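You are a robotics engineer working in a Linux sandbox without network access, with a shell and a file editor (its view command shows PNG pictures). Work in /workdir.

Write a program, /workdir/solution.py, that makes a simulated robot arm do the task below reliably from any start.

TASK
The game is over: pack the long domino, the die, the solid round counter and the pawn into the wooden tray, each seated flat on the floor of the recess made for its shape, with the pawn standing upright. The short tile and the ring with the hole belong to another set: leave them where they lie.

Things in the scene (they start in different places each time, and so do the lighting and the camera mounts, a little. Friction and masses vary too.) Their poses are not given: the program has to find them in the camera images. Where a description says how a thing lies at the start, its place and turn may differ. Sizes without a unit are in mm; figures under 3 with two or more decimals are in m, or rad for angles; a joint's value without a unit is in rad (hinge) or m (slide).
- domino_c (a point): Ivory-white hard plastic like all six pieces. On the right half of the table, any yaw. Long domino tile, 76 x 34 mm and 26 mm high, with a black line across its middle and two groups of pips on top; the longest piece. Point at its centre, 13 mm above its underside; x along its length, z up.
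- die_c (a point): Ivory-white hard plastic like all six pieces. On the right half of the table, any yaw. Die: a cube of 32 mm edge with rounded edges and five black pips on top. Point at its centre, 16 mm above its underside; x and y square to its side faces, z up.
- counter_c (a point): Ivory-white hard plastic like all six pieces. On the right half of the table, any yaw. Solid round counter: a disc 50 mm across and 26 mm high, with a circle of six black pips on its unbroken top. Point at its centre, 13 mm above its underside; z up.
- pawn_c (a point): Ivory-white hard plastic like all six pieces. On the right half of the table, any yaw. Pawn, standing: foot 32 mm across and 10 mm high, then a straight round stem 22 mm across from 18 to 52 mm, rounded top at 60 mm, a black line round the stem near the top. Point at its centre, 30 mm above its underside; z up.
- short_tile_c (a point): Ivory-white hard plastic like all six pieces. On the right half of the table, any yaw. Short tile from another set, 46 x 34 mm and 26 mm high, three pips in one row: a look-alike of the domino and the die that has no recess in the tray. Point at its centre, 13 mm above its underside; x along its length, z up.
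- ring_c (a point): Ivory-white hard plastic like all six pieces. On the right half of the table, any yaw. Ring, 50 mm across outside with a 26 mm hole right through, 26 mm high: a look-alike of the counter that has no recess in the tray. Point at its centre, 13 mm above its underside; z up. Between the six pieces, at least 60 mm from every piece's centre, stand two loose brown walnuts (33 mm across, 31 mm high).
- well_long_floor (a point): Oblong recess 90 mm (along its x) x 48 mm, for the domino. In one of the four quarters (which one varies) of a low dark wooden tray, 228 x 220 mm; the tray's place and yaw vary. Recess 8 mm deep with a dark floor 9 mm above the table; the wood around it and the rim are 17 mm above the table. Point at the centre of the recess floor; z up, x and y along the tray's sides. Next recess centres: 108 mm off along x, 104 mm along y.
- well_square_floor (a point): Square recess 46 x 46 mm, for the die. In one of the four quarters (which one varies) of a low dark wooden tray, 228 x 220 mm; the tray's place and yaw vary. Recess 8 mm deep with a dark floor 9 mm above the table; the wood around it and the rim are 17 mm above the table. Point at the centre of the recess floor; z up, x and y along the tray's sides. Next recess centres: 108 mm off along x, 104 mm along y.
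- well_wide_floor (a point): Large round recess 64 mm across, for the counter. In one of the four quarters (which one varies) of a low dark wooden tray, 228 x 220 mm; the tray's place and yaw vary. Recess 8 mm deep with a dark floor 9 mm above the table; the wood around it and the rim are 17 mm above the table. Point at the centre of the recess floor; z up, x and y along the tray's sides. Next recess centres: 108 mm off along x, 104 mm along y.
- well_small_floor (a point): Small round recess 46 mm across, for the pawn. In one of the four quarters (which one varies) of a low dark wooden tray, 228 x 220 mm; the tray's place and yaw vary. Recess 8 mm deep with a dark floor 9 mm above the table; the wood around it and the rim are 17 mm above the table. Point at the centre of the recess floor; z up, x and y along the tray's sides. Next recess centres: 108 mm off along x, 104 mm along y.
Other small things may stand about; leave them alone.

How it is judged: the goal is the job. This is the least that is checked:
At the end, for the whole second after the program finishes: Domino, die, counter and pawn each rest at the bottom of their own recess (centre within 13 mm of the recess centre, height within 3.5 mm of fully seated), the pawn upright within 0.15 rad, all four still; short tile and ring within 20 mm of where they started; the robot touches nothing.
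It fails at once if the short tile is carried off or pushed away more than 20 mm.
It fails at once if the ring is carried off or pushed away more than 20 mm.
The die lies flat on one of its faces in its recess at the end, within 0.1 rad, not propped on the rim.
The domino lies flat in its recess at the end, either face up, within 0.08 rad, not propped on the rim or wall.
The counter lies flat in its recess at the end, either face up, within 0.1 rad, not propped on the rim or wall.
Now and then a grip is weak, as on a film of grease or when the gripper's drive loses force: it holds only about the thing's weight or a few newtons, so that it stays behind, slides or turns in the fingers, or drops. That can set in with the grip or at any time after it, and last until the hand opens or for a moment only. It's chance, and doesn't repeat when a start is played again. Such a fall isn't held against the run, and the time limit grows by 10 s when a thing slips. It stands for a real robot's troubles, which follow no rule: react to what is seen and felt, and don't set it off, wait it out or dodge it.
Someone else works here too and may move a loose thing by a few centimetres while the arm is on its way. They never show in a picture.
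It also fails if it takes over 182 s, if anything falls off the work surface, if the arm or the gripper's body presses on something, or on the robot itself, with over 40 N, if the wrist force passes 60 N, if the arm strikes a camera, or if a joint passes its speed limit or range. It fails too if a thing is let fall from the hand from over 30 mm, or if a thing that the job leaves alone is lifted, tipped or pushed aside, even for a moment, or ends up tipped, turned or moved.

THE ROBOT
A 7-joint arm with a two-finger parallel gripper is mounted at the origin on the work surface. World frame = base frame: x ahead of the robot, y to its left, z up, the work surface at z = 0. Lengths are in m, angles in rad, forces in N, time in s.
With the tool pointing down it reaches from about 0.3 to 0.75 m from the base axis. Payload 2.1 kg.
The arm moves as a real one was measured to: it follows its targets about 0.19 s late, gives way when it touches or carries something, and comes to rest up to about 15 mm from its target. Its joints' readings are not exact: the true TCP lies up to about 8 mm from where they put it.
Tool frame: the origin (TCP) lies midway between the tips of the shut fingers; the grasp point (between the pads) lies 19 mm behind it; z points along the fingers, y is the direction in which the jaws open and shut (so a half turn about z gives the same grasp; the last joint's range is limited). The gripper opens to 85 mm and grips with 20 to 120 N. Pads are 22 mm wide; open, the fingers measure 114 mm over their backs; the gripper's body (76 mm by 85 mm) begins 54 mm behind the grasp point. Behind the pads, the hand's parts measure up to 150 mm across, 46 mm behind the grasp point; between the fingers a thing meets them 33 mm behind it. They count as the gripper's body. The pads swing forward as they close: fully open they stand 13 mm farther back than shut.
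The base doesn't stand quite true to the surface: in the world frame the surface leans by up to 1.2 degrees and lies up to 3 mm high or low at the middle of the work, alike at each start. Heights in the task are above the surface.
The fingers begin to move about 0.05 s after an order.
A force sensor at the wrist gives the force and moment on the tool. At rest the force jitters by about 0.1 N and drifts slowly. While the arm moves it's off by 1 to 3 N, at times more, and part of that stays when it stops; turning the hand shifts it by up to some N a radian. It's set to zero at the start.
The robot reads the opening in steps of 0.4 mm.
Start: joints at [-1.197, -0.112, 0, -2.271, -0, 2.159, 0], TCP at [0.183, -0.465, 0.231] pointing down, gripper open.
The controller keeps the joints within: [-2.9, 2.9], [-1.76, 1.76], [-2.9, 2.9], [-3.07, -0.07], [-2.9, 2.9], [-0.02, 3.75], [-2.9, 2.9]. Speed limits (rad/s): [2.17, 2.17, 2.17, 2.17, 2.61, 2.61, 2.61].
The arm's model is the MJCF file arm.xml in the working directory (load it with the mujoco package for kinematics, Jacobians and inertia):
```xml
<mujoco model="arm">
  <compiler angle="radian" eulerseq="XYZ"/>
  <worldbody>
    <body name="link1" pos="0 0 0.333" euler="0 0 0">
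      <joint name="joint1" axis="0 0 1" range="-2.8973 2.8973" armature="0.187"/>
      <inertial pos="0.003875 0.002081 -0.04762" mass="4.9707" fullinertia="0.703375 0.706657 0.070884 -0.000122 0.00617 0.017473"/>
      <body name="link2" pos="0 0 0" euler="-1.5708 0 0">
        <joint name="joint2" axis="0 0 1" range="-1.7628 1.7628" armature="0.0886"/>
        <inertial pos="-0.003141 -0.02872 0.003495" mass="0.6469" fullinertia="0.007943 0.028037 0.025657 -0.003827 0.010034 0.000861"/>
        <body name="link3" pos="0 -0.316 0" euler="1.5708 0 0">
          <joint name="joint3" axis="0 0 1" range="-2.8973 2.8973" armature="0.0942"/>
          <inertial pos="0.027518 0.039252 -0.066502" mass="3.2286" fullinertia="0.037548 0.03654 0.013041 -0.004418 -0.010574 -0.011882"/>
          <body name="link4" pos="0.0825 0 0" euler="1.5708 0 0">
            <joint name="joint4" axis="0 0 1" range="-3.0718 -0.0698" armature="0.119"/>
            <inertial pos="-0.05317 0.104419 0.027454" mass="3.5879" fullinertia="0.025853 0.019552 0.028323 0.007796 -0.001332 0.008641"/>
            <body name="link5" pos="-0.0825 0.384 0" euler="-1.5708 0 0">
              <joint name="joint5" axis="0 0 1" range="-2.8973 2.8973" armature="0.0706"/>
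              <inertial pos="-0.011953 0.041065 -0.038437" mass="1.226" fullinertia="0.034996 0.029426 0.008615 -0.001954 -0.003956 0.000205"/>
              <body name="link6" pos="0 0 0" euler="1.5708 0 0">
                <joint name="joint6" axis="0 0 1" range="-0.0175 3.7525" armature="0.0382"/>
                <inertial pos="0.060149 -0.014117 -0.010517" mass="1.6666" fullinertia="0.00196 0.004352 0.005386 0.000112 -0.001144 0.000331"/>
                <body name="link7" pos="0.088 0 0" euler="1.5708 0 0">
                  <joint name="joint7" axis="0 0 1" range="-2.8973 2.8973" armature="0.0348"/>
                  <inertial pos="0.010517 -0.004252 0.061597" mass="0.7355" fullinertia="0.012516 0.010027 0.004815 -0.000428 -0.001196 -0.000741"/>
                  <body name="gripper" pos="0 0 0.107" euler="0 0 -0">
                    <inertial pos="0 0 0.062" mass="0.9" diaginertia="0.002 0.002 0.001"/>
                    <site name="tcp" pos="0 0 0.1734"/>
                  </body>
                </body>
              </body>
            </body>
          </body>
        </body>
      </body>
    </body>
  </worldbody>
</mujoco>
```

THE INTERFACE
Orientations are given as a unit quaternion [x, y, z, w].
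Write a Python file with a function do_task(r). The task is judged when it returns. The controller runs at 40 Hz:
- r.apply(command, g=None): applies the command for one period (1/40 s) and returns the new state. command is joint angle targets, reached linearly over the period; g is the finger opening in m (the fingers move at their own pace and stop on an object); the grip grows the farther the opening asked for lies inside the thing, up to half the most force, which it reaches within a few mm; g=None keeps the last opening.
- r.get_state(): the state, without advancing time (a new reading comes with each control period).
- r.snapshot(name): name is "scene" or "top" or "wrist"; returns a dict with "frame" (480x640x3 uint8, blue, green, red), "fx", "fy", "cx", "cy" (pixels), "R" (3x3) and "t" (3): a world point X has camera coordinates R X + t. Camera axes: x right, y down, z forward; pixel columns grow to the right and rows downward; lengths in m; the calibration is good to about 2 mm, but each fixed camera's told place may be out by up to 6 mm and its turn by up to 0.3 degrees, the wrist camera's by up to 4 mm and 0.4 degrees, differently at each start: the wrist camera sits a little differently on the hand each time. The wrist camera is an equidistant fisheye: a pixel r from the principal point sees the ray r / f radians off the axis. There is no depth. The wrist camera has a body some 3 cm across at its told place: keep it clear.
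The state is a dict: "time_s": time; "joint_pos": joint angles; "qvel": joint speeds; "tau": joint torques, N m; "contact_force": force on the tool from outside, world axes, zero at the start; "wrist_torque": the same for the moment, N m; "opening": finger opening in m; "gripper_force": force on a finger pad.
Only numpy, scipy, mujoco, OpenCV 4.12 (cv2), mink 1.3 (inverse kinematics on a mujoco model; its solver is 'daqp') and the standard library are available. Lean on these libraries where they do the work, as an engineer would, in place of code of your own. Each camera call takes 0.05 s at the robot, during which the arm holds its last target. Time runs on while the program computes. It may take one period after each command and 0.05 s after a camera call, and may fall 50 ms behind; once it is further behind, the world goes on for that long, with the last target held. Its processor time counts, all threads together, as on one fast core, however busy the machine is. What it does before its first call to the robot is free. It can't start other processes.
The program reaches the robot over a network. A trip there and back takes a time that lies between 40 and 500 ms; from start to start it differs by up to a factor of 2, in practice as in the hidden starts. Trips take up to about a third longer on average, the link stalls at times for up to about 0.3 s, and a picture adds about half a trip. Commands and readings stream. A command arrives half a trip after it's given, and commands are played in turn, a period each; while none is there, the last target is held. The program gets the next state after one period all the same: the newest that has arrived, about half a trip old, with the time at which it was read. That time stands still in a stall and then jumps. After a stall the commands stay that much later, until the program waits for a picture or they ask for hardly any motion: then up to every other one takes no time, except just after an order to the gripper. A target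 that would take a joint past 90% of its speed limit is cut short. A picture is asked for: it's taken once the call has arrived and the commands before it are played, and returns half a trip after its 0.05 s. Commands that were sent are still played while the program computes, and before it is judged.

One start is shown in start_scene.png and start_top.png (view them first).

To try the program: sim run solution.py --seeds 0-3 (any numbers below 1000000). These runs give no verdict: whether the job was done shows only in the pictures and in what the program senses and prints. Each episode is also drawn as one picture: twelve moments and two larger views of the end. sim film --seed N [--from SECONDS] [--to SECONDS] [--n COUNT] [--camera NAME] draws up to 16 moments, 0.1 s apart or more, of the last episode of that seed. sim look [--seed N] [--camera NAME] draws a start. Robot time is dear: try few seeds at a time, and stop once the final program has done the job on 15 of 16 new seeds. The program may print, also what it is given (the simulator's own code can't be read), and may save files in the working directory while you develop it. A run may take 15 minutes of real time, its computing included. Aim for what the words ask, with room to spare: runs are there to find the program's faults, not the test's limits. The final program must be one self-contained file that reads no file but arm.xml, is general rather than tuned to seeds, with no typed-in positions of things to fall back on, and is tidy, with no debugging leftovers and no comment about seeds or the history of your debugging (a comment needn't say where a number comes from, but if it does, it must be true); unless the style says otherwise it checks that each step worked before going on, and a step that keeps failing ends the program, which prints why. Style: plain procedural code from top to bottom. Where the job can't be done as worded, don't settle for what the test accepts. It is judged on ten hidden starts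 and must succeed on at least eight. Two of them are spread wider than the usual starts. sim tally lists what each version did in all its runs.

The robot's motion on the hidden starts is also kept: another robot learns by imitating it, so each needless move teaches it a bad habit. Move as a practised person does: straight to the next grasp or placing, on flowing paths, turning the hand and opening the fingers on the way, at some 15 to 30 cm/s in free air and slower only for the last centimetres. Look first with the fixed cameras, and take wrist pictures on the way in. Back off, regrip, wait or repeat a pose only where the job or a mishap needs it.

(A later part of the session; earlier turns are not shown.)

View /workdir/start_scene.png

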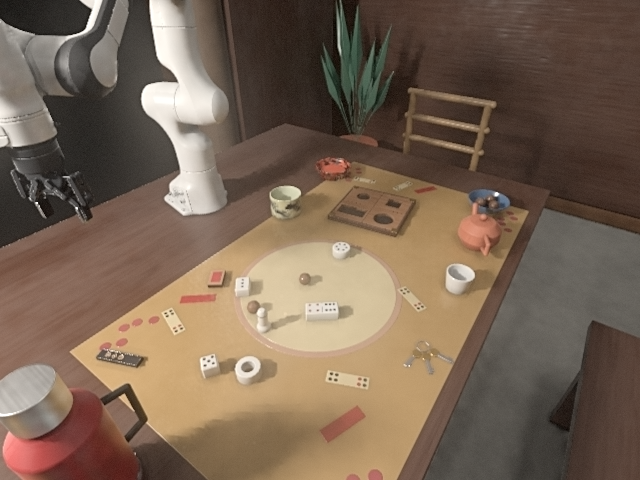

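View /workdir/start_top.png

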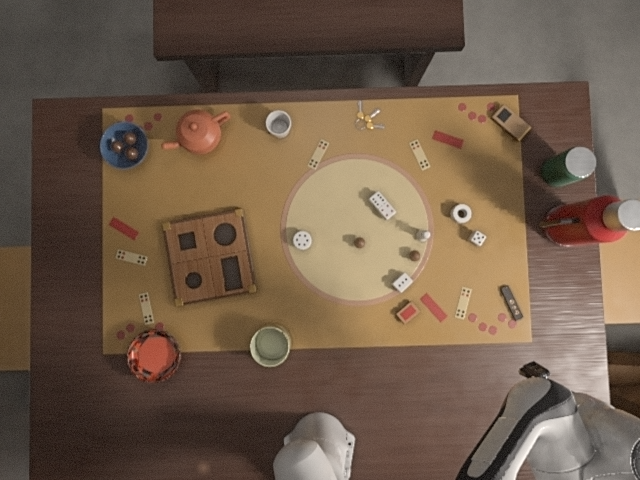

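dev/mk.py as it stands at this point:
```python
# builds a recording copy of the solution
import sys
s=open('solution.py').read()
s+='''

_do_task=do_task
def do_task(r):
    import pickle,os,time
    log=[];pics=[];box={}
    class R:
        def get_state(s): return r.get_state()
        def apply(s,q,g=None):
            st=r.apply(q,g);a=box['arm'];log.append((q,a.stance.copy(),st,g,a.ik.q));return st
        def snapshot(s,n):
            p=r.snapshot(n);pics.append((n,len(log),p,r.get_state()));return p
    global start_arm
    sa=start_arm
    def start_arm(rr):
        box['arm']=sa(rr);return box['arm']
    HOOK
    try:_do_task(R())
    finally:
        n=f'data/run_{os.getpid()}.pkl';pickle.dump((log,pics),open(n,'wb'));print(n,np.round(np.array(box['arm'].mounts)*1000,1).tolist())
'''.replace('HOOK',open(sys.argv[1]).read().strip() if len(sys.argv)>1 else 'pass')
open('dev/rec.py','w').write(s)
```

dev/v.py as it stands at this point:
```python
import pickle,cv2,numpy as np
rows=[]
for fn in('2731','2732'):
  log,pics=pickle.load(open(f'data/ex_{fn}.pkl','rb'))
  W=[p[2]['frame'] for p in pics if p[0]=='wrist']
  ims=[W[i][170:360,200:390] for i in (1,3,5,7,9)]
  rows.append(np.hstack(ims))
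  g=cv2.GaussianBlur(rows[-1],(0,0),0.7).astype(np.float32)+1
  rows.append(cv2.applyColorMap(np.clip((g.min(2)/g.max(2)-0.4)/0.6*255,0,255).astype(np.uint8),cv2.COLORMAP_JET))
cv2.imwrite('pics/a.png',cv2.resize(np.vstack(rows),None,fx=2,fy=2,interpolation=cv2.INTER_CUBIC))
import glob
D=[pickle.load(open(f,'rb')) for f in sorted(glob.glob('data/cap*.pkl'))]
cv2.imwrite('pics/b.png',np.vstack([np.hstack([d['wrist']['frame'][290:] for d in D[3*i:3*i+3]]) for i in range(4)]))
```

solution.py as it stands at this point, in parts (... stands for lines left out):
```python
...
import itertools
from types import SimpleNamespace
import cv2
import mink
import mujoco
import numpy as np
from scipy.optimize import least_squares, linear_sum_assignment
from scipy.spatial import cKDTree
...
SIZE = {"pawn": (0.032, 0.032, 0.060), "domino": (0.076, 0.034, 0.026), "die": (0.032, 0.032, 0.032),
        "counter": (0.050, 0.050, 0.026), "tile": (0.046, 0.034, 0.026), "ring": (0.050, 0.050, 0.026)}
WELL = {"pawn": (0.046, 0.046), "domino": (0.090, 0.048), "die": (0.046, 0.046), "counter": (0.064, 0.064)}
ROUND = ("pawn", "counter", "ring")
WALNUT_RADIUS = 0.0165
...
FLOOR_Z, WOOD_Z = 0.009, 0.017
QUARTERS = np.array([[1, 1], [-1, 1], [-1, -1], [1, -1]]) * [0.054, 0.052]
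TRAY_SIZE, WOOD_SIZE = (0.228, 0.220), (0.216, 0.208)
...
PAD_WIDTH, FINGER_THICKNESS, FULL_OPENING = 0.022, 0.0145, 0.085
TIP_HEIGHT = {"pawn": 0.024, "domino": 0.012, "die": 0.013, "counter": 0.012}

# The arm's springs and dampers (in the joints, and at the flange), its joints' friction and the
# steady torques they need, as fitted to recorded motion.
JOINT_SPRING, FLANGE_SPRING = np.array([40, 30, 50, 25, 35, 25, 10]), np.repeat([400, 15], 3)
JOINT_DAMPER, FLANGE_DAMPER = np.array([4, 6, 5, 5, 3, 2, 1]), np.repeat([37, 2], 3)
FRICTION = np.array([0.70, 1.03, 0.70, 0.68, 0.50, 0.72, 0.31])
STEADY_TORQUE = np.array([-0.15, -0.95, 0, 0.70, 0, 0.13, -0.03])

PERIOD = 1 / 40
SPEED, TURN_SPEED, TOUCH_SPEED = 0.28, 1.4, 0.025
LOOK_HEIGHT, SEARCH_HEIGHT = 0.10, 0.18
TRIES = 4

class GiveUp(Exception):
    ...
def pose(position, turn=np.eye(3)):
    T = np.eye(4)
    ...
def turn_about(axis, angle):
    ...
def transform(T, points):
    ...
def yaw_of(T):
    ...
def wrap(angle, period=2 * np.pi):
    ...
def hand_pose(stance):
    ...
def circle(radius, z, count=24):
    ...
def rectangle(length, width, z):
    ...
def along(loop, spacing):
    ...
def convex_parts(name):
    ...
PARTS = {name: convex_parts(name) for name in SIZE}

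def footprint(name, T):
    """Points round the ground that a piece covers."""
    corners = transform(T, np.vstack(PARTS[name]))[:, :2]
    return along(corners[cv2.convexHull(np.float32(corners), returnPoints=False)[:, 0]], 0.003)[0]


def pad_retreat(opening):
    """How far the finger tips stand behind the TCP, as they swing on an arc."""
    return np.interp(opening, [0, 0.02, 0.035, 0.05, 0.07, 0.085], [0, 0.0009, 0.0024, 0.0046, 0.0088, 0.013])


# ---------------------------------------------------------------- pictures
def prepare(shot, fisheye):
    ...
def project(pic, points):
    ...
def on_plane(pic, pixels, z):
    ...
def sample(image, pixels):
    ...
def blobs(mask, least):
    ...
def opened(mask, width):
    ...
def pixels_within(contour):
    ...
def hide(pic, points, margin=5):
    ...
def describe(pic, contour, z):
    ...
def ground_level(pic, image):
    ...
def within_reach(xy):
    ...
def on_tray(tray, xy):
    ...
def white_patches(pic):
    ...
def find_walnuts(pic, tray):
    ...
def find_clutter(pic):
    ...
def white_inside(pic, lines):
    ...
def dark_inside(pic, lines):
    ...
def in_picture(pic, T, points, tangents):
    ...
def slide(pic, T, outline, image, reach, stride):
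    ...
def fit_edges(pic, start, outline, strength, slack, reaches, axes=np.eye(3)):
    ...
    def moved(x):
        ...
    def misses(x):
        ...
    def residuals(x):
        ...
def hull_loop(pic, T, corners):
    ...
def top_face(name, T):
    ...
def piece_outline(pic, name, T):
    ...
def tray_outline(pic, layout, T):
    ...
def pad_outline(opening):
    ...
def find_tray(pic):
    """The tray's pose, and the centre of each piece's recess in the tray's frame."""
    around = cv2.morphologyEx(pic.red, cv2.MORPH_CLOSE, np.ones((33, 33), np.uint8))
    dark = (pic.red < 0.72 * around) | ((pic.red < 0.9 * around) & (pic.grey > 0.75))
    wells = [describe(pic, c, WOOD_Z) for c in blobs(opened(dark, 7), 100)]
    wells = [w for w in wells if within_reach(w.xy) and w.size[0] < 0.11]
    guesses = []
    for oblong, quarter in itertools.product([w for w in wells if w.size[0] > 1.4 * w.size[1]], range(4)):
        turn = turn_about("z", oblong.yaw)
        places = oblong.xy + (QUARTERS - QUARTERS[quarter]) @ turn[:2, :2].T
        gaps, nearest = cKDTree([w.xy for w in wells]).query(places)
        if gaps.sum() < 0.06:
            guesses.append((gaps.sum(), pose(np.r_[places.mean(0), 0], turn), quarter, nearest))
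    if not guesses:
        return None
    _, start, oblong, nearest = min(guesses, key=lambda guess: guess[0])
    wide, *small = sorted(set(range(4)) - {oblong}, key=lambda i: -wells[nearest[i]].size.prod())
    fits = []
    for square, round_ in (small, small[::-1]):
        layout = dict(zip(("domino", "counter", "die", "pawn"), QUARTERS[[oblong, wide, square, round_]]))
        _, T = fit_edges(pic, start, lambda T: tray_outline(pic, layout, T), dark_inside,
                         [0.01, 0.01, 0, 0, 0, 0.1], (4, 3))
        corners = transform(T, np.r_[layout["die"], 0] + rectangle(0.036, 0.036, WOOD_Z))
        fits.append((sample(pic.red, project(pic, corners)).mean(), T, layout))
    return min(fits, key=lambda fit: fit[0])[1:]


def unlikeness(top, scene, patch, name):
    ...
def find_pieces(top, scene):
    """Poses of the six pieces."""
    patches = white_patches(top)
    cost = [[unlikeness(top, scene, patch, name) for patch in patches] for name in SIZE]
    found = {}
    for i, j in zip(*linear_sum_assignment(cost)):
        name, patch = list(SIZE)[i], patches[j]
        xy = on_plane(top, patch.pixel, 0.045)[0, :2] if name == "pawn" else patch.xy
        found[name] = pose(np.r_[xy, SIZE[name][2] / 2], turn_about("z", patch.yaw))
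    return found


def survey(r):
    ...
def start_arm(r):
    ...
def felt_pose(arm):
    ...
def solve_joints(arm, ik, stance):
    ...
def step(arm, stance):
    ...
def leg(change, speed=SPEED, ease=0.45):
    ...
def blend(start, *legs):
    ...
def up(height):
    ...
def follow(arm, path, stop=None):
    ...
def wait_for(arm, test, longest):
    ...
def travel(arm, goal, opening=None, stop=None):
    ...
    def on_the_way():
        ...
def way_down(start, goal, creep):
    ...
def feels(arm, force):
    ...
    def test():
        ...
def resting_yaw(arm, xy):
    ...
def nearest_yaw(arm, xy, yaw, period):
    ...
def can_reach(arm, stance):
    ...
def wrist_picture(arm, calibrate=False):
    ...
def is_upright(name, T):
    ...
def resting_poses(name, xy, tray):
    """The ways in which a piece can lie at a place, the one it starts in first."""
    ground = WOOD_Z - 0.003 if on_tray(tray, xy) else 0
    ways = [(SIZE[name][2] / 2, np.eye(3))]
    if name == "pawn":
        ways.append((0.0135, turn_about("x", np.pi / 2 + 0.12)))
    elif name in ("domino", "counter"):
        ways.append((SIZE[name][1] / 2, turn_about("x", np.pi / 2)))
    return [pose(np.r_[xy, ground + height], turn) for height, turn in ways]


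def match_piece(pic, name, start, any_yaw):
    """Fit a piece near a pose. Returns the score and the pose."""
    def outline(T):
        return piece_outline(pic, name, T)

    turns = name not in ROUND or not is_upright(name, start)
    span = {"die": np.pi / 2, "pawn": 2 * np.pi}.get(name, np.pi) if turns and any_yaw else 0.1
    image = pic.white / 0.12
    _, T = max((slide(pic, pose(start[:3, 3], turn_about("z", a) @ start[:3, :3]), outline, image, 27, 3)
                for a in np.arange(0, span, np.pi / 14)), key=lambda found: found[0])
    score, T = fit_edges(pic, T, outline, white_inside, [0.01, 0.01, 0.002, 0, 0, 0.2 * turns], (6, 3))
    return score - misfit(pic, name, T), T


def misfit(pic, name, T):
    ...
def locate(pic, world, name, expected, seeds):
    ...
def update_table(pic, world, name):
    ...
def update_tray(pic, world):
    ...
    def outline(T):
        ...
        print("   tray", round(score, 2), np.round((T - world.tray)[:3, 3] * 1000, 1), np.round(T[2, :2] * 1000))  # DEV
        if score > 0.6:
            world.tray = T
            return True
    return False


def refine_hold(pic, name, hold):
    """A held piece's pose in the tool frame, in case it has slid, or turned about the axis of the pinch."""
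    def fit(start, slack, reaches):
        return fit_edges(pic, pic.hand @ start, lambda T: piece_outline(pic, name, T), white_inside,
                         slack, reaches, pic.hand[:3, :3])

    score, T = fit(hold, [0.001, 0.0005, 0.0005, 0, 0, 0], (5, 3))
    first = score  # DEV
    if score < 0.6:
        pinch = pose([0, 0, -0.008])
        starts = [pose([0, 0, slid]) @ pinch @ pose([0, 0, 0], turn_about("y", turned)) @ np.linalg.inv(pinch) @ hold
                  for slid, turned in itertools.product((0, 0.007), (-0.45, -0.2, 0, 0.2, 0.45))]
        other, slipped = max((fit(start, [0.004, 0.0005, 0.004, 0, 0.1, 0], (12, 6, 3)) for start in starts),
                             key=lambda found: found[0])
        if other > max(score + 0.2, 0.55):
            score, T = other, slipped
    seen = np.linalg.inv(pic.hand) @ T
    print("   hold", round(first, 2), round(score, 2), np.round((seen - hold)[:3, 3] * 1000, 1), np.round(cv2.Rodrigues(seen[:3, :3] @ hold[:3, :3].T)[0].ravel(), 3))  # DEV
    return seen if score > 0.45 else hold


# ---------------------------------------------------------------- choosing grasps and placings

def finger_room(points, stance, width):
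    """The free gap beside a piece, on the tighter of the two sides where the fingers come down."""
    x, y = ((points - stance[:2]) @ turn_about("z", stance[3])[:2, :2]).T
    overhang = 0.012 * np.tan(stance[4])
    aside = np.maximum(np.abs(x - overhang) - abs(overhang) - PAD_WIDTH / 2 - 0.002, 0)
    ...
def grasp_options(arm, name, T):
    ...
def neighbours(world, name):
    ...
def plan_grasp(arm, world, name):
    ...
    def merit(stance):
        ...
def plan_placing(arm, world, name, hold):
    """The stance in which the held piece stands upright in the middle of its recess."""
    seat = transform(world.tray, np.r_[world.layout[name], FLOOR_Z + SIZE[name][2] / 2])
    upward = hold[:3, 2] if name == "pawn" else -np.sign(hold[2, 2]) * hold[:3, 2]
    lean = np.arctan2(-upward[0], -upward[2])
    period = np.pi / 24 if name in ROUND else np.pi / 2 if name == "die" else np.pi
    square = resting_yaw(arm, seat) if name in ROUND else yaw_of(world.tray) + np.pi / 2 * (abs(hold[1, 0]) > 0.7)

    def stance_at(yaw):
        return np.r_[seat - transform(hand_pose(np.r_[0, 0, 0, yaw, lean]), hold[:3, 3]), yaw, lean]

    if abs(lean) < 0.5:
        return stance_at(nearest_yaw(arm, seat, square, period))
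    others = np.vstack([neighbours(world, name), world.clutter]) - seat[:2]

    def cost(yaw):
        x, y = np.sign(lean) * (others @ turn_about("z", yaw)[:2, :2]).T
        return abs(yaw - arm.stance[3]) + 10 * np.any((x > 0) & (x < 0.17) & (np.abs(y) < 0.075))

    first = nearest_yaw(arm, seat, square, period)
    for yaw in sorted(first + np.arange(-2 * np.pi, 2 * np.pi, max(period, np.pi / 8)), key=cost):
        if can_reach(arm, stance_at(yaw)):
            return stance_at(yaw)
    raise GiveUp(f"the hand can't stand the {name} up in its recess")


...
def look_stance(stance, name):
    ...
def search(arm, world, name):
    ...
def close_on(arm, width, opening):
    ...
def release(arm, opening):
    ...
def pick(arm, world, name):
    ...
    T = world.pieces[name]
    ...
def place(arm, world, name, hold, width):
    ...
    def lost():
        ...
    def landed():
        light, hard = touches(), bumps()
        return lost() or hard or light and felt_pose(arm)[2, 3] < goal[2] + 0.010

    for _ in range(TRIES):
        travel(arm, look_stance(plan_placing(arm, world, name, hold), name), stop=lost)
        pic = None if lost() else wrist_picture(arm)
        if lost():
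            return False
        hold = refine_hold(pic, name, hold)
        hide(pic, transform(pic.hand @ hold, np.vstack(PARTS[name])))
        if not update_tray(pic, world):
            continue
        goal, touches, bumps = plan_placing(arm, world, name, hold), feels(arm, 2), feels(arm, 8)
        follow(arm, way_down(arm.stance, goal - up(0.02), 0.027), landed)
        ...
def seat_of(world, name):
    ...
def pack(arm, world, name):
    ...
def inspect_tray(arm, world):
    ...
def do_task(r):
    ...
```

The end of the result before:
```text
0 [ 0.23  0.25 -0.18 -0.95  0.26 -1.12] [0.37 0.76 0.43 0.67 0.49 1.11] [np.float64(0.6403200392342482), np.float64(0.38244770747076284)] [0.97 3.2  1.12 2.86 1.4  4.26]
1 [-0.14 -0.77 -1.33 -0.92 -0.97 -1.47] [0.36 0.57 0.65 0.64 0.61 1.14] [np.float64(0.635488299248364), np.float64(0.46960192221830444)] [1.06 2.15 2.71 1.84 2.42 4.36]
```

```bash
cd /workdir; python - <<'E'
s=open('solution.py').read()
s=s.replace("FRICTION = np.array([0.70,","FRICTION = np.array([0.83,").replace("STEADY_TORQUE = np.array([-0.15,","STEADY_TORQUE = np.array([-0.07,")
s=s.replace('''def pad_retreat''','''def table_height(xy):
    """The table's height in the arm's frame, as measured by touch and sight: the base doesn't stand true."""
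    return 0.0015 - 0.011 * (xy[0] - 0.5) - 0.0037 * xy[1]


def pad_retreat''')
s=s.replace("pose(np.r_[xy, SIZE[name][2] / 2], turn_about","pose(np.r_[xy, table_height(xy) + SIZE[name][2] / 2], turn_about")
s=s.replace("pose(np.r_[places.mean(0), 0], turn)","pose(np.r_[places.mean(0), table_height(places.mean(0))], turn)")
s=s.replace("ground = WOOD_Z - 0.003 if on_tray(tray, xy) else 0","ground = table_height(xy) + (WOOD_Z - 0.003 if on_tray(tray, xy) else 0)")
s=s.replace("[0.01, 0.01, 0.002, 0, 0, 0.2 * turns], (6, 3))","[0.01, 0.01, 0.0007, 0, 0, 0.2 * turns], (6, 3))")
a=s.index('def refine_hold');b=s.index('# ---------------------------------------------------------------- choosing')
s=s[:a]+'''def refine_hold(pic, name, hold):
    """A held piece's pose in the tool frame, in case it has slid, or turned about the axis of the pinch."""
    def fit(start, slack, reaches):
        return fit_edges(pic, pic.hand @ start, lambda T: piece_outline(pic, name, T), white_inside,
                         slack, reaches, pic.hand[:3, :3])

    score, T = fit(hold, [0.002, 0.0005, 0.0005, 0, 0, 0], (9, 5, 3))
    first = score  # DEV
    if score < 0.55:
        pinch = np.array([0, 0, -0.008])
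        starts = [pose(pinch + [0, 0, slid], turn_about("y", turned)) @ pose(-pinch) @ hold
                  for slid, turned in itertools.product((0, 0.007), (-0.45, -0.2, 0, 0.2, 0.45))]
        other, slipped = max((fit(start, [0.004, 0.0005, 0.004, 0, 0.1, 0], (12, 6, 3)) for start in starts),
                             key=lambda found: found[0])
        if other > max(score + 0.2, 0.55):
            score, T = other, slipped
    seen = np.linalg.inv(pic.hand) @ T
    print("   hold", round(first, 2), round(score, 2), np.round((seen - hold)[:3, 3] * 1000, 1), np.round(cv2.Rodrigues(seen[:3, :3] @ hold[:3, :3].T)[0].ravel(), 3))  # DEV
    return seen if score > 0.4 else hold


'''+s[b:]
s=s.replace("    lean = np.arctan2(-upward[0], -upward[2])\n","    lean = np.arctan2(-upward[0], -upward[2])\n    lean *= abs(lean) > 0.06\n")
s=s.replace("goal - up(0.02), 0.027)","goal - up(0.02), 0.025)")
open('solution.py','w').write(s)
E
cat > dev/hook_drop.txt <<'E'
_apply=R.apply;drop={'n':0,'t':0,'was':False,'done':set()}
    def ap(s,q,g=None):
        a=box['arm'];held=a.state['gripper_force']>15
        key=round(a.state['opening']/.004) if held else None
        drop['t']=drop['t']+1 if held else 0
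        cls='p' if held and a.state['opening']<.026 else 'c' if held and a.state['opening']>.04 else 'd' if held and a.state['opening']>.032 else 'e'
        if held and drop['t']==DROP_AT and cls in DROP and cls not in drop['done']: drop['done'].add(cls);drop['n']=5;print('HOOK drop',cls,a.stance)
        if drop['n']>0: drop['n']-=1;g=g+.018
        return _apply(s,q,g)
    R.apply=ap;DROP='pd';DROP_AT=36
E
python dev/mk.py dev/hook_drop.txt; sim run dev/rec.py --seeds 8-10 | tee dev/out2.txt
```

```text
seed 8: ran (20.58 s, 1.35 s of it while the program computed)
  peaks (forces smoothed over 0.04 s; joint_speed as a share of its limit): {'wrist_N': 5.32, 'joint_speed': 0.93}; upsets: ['domino was moved 16 mm at 5.4 s']
  printed:
    pawn 0.0
       grasp room 35 [ 0.567 -0.17   0.024 -0.291  0.   ]
       locate pawn 0.67 11 [ 6.3  0.1 -0.1] True
       locate ring 0.9 1 [ 5.2 -4.4 -0.5] True
       grasp room 37 [ 0.574 -0.17   0.024 -0.288  0.   ]
       grip [0.9 0.6 0.2] 0.020352000000000002 49
    HOOK drop p [ 0.55313908 -0.05717954  0.115      -0.08545786  0.        ]
    The pawn has slipped out of the fingers; fetching it.
    pawn 8.125
       grasp room 48 [ 0.546 -0.013  0.024 -0.02   0.   ]
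       locate pawn 0.72 3 [-14.2 -43.8 -16.1] False
       locate counter 0.89 1 [ 2.3 -0.5  0.1] True
       grasp room 40 [ 0.531 -0.058  0.014  1.246 -0.6  ]
       grip [ 0.7 -0.8 -1.2] 0.019200000000000002 56
       hold 0.23 0.23 [-2.5  0.3  0. ] [0. 0. 0.]
       tray 0.0 [-8.6  0.4  0. ] [0. 0.]
       tray 0.01 [-93.7 -10.2   0. ] [-0. -0.]
       hold 0.23 0.23 [-2.4  0.3  0. ] [0. 0. 0.]
       tray 0.0 [-5.4  1.   0. ] [0. 0.]
       tray 0.0 [-93.2   0.6  -0. ] [ 0. -0.]
       hold 0.3 0.3 [-2.3  0.3  0. ] [0. 0. 0.]
       tray 0.0 [-3.4 -0.5  0. ] [0. 0.]
       tray 0.0 [-93.2   0.9   0. ] [-0.  0.]
       hold 0.26 0.26 [-2.3  0.3  0. ] [0. 0. 0.]
       tray 0.0 [-3.4 -0.5  0. ] [0. 0.]
       tray 0.01 [-94.3 -22.9  -0. ] [0. 0.]
    Stopped: the pawn won't go into its recess.
    data/run_18918.pkl [[-2.0, 1.4, 0.6], [-1.9, 1.5, 1.0]]
seed 9: ran (53.73 s, 0.8 s of it while the program computed)
  peaks (forces smoothed over 0.04 s; joint_speed as a share of its limit): {'wrist_N': 9.94, 'joint_speed': 0.84}; upsets: ['domino was moved 22 mm at 2.9 s']
  printed:
    pawn 0.0
       grasp room 129 [ 0.606 -0.187  0.024 -0.299  0.   ]
       locate pawn 0.76 2 [  2.8 -11.1  -0. ] True
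       locate domino 0.78 2 [-21.4 -24.6  -0.1] True
       grasp room 138 [ 0.609 -0.198  0.024 -0.315  0.   ]
       grip [ 1.1 -0.3  0.8] 0.019968 59
    HOOK drop p [ 0.58608415 -0.08526415  0.115      -0.12301063  0.        ]
    The pawn has slipped out of the fingers; fetching it.
    pawn 6.9833
       grasp room 0 [ 0.578 -0.04   0.024 -0.058  0.   ]
       locate pawn 0.61 9 [-16.4 -54.5 -16.1] False
       locate die 0.6 2 [-4.2  1.7 -0. ] True
       locate ring 1.0 1 [-3.3  0.4 -0.2] True
       grasp room 41 [ 0.561 -0.096  0.014  1.255 -0.6  ]
       grip [ 0.6 -1.5 -1.5] 0.019200000000000002 55
       hold 0.36 0.36 [-1.7  0.2  0.1] [0. 0. 0.]
       tray 0.89 [0.6 5.7 2. ] [ 1. -6.]
       touch [ 3.6  2.6 -1.1] [-2.8 -0.8  6.3] -13.1 [0.503 0.325 0.045 1.612 1.102]
    die 15.275
       grasp room 174 [ 0.601 -0.029  0.011  0.958  0.   ]
       locate die 0.66 3 [ 1.  -0.4 -0.2] True
       locate ring 0.9 1 [ 0.3 -0.8 -0.5] True
       grasp room 171 [ 0.602 -0.029  0.011  0.996  0.   ]
       grip [ 1.1 -1.   0.6] 0.03072 60
       hold 0.4 0.66 [ 3.2 -0.1  1.3] [0.   0.04 0.  ]
       tray 1.0 [-0.7 -0.3 -0.2] [ 2. -1.]
       touch [ 2.4 -0.3 -3.2] [-1.6 -0.4  3.3] -14.4 [0.397 0.302 0.024 1.773 0.   ]
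    domino 23.575
       grasp room 132 [ 0.479 -0.274  0.012 -0.878  0.   ]
       locate domino 0.92 1 [-0.1  2.4  0. ] True
       locate tile 0.76 1 [-4.7 -2.2 -0. ] True
       grasp room 126 [ 0.479 -0.272  0.012 -0.888  0.   ]
       grip [ 1.  -0.5  0.8] 0.03264 60
    The domino has slipped out of the fingers; fetching it.
    domino 29.15
       grasp room 124 [ 0.48  -0.272  0.012 -0.885  0.   ]
       locate domino 0.9 1 [-1.2 -0.7  0. ] True
       locate tile 0.73 1 [ 0.2  0.1 -0. ] True
       grasp room 124 [ 0.479 -0.272  0.012 -0.898  0.   ]
       grip [ 0.5 -1.1  1.4] 0.03264 62
    HOOK drop d [ 0.46425544 -0.15866242  0.1        -0.6349173   0.        ]
    The domino has slipped out of the fingers; fetching it.
    domino 33.4583
       grasp room 29 [ 0.458 -0.112  0.012 -0.524  0.   ]
       locate domino 0.78 2 [ -7.7 -21.6   0.3] True
       locate ring 0.83 1 [-0.1  3.   0.1] True
       grasp room 54 [ 0.45  -0.134  0.012 -0.754  0.   ]
       grip [ 1.1 -2.3  1.7] 0.03264 61
       hold 0.6 0.6 [-1.2 -0.1 -0.6] [0. 0. 0.]
       tray 0.97 [-3.2  0.2 -0.8] [ 2. -1.]
       touch [ 1.4 -0.8  0.1] [-1.5 -0.2  4.4] -11.3 [ 0.418  0.204  0.022  0.197 -0.   ]
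    counter 40.375
       grasp room 262 [ 0.518 -0.475  0.01  -1.001  0.   ]
       locate counter 0.95 1 [-6.2 -1.2 -0.1] True
       locate tile 0.86 1 [-3.5  1.7  0. ] True
       grasp room 263 [ 0.512 -0.476  0.01  -1.008  0.   ]
       grip [ 0.  -1.4  1.5] 0.048 62
       hold 0.78 0.78 [ 0.3  0.5 -0.4] [0. 0. 0.]
       tray 0.96 [ 0.5 -1.7 -1.1] [-0. -2.]
       touch [-0.2 -1.6 -1.4] [-3.5 -0.8  4.6] -8.8 [ 0.521  0.224  0.018  0.147 -0.   ]
       tray 0.99 [ 1.7  0.6 -0.1] [-0. -5.]
       locate pawn 0.93 1 [ 3.8  1.1 -0.1] True
       locate domino 0.96 1 [ 2.  -1.5  0.5] True
       locate die 0.83 1 [ 5.5 -1.8  0.1] True
       locate counter 0.95 1 [-0.3 -2.6  0.1] True
    All four pieces sit in their recesses.
    data/run_18921.pkl [[-1.1, 4.4, 0.5], [-1.1, 4.4, 0.5], [-0.9, 4.4, 0.8], [-1.4, 4.4, -0.1], [-1.4, 4.4, -0.0], [-1.0, 4.4, 0.7], [-1.5, 4.2, 0.5]]
seed 10: ran (52.64 s, 1.08 s of it while the program computed)
  peaks (forces smoothed over 0.04 s; joint_speed as a share of its limit): {'wrist_N': 10.61, 'joint_speed': 0.87}
  printed:
    pawn 0.0
       grasp room 102 [ 0.564 -0.151  0.024 -0.262  0.   ]
       locate pawn 0.64 13 [11.3 -8.5 -0.2] True
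       grasp room 102 [ 0.575 -0.159  0.024 -0.27   0.   ]
       grip [ 1.2 -0.2  1.7] 0.019968 59
    HOOK drop p [ 0.5631353  -0.04492602  0.115      -0.0707401   0.        ]
    The pawn has slipped out of the fingers; fetching it.
    pawn 7.475
       grasp room 229 [ 0.559 -0.002  0.038 -0.004  0.   ]
       locate pawn 0.72 7 [ -2.3 -81.6 -30.1] False
       locate tile 0.84 1 [-2.1 -0.5 -0.1] True
       grasp room 58 [ 0.556 -0.085  0.014  1.608 -0.6  ]
       locate pawn 0.79 1 [-0.9  0.4 -0.1] False
       locate tile 0.76 1 [ 0.5 -1.  -0.3] True
       grasp room 56 [ 0.555 -0.085  0.013  1.578 -0.6  ]
       grip [ 0.2 -1.5 -0.5] 0.019200000000000002 58
       hold 0.28 0.28 [-0.4  0.2 -0. ] [0. 0. 0.]
       tray 0.95 [0.6 3.2 0. ] [-3. -0.]
       touch [1.2 2.1 2.3] [ 0.2 -0.4  0.7] -5.0 [0.543 0.133 0.042 1.582 1.102]
    counter 16.9167
       grasp room 156 [ 0.396 -0.267  0.011  0.75   0.   ]
       locate counter 0.95 1 [-5.6 -2.3 -0.3] True
       grasp room 179 [ 0.391 -0.269  0.011  0.739  0.   ]
       grip [ 1.2 -1.2  1.7] 0.048 62
       hold 0.88 0.88 [1.1 0.4 0.1] [0. 0. 0.]
       tray 1.0 [-1.6 -1.8  0.9] [-9.  2.]
       touch [ 0.5 -1.  -0.4] [-0.9 -0.5  4.2] -10.6 [0.517 0.031 0.019 1.404 0.   ]
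    die 24.95
       grasp room 43 [ 0.585 -0.352  0.013  1.538  0.   ]
       locate die 0.8 1 [-6.3 -2.  -0.2] True
       locate ring 1.0 1 [-4.8 -3.4  0.6] True
       grasp room 68 [ 0.579 -0.354  0.013  1.705  0.   ]
       grip [-1.  -0.4  0.2] 0.031104 61
       hold 0.42 0.67 [6.3 0.1 4.6] [-0.    -0.233 -0.   ]
       tray 0.99 [ 0.6 -2.  -2. ] [-9.  5.]
       touch [ 1.  -0.7 -3. ] [ 0.8 -0.4  2.9] -14.4 [ 0.646  0.099  0.023  1.328 -0.232]
    domino 34.075
       grasp room 268 [ 0.465 -0.474  0.013  0.213  0.   ]
       locate domino 0.71 1 [-8.5 -4.   0.5] True
       grasp room 293 [ 0.457 -0.478  0.014  0.197  0.   ]
       grip [1.1 0.5 1.4] 0.03264 62
    HOOK drop d [ 0.49427971 -0.36936235  0.1         0.09770367  0.        ]
    The domino has slipped out of the fingers; fetching it.
    domino 40.575
       grasp room 0 [ 0.511 -0.324  0.012  0.06   0.   ]
       locate domino 0.7 3 [ -2.3 -34.7   4.5] False
       locate ring -0.48 1 [ 1.4 -1.4  0. ] True
       grasp room 17 [ 0.508 -0.358  0.011  1.396 -0.6  ]
       grip [ 0.3 -1.9 -1. ] 0.074112 71
       hold 0.69 0.69 [-0.2  0.   0.1] [0. 0. 0.]
       tray 0.82 [-7.5 -0.9 -4.1] [ 1. 10.]
       touch [ 1.  -2.3  4.3] [ 0.  -0.7  2.6] -8.1 [ 0.617  0.013  0.02  -1.816  0.983]
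       tray 0.93 [6.6 2.1 4.4] [-0.  3.]
       locate pawn 0.98 1 [ 0.5 -1.1 -0. ] True
       locate domino 0.95 1 [ 1.7 -3.9  0.4] True
       locate die 0.7 1 [ 6.1 -5.2  0. ] True
       locate counter 0.98 1 [ 2.5 -2.6  0.1] True
    All four pieces sit in their recesses.
    data/run_18919.pkl [[-2.8, 0.4, -0.8], [-2.9, 0.4, -0.9], [-3.2, 0.3, -1.5], [-3.4, 0.2, -1.5], [-3.0, 0.3, -1.0], [-3.5, 0.3, -2.2], [-3.0, 0.4, -1.1]]
seed 8 drawn, picture: /workdir/pics/film_25_8.png
seed 9 drawn, picture: /workdir/pics/film_25_9.png
seed 10 drawn, picture: /workdir/pics/film_25_10.png
3 run
```

View /workdir/pics/film_25_10.png

```bash
cd /workdir; cat > dev/v.py <<'E'
import pickle,cv2,numpy as np
def W(f):return [p[2]['frame'] for p in pickle.load(open(f'data/run_{f}.pkl','rb'))[1][3:]]
a,b,c=W(18918),W(18921),W(18919)
L=[a[0],a[1],a[2],b[2],b[4],c[0],c[3],c[7],c[9],c[10],c[11],b[3]]
cv2.imwrite('pics/a.png',np.vstack([np.hstack(L[i:i+3]) for i in range(0,12,3)]))
E
python dev/v.py
```

View /workdir/pics/a.png

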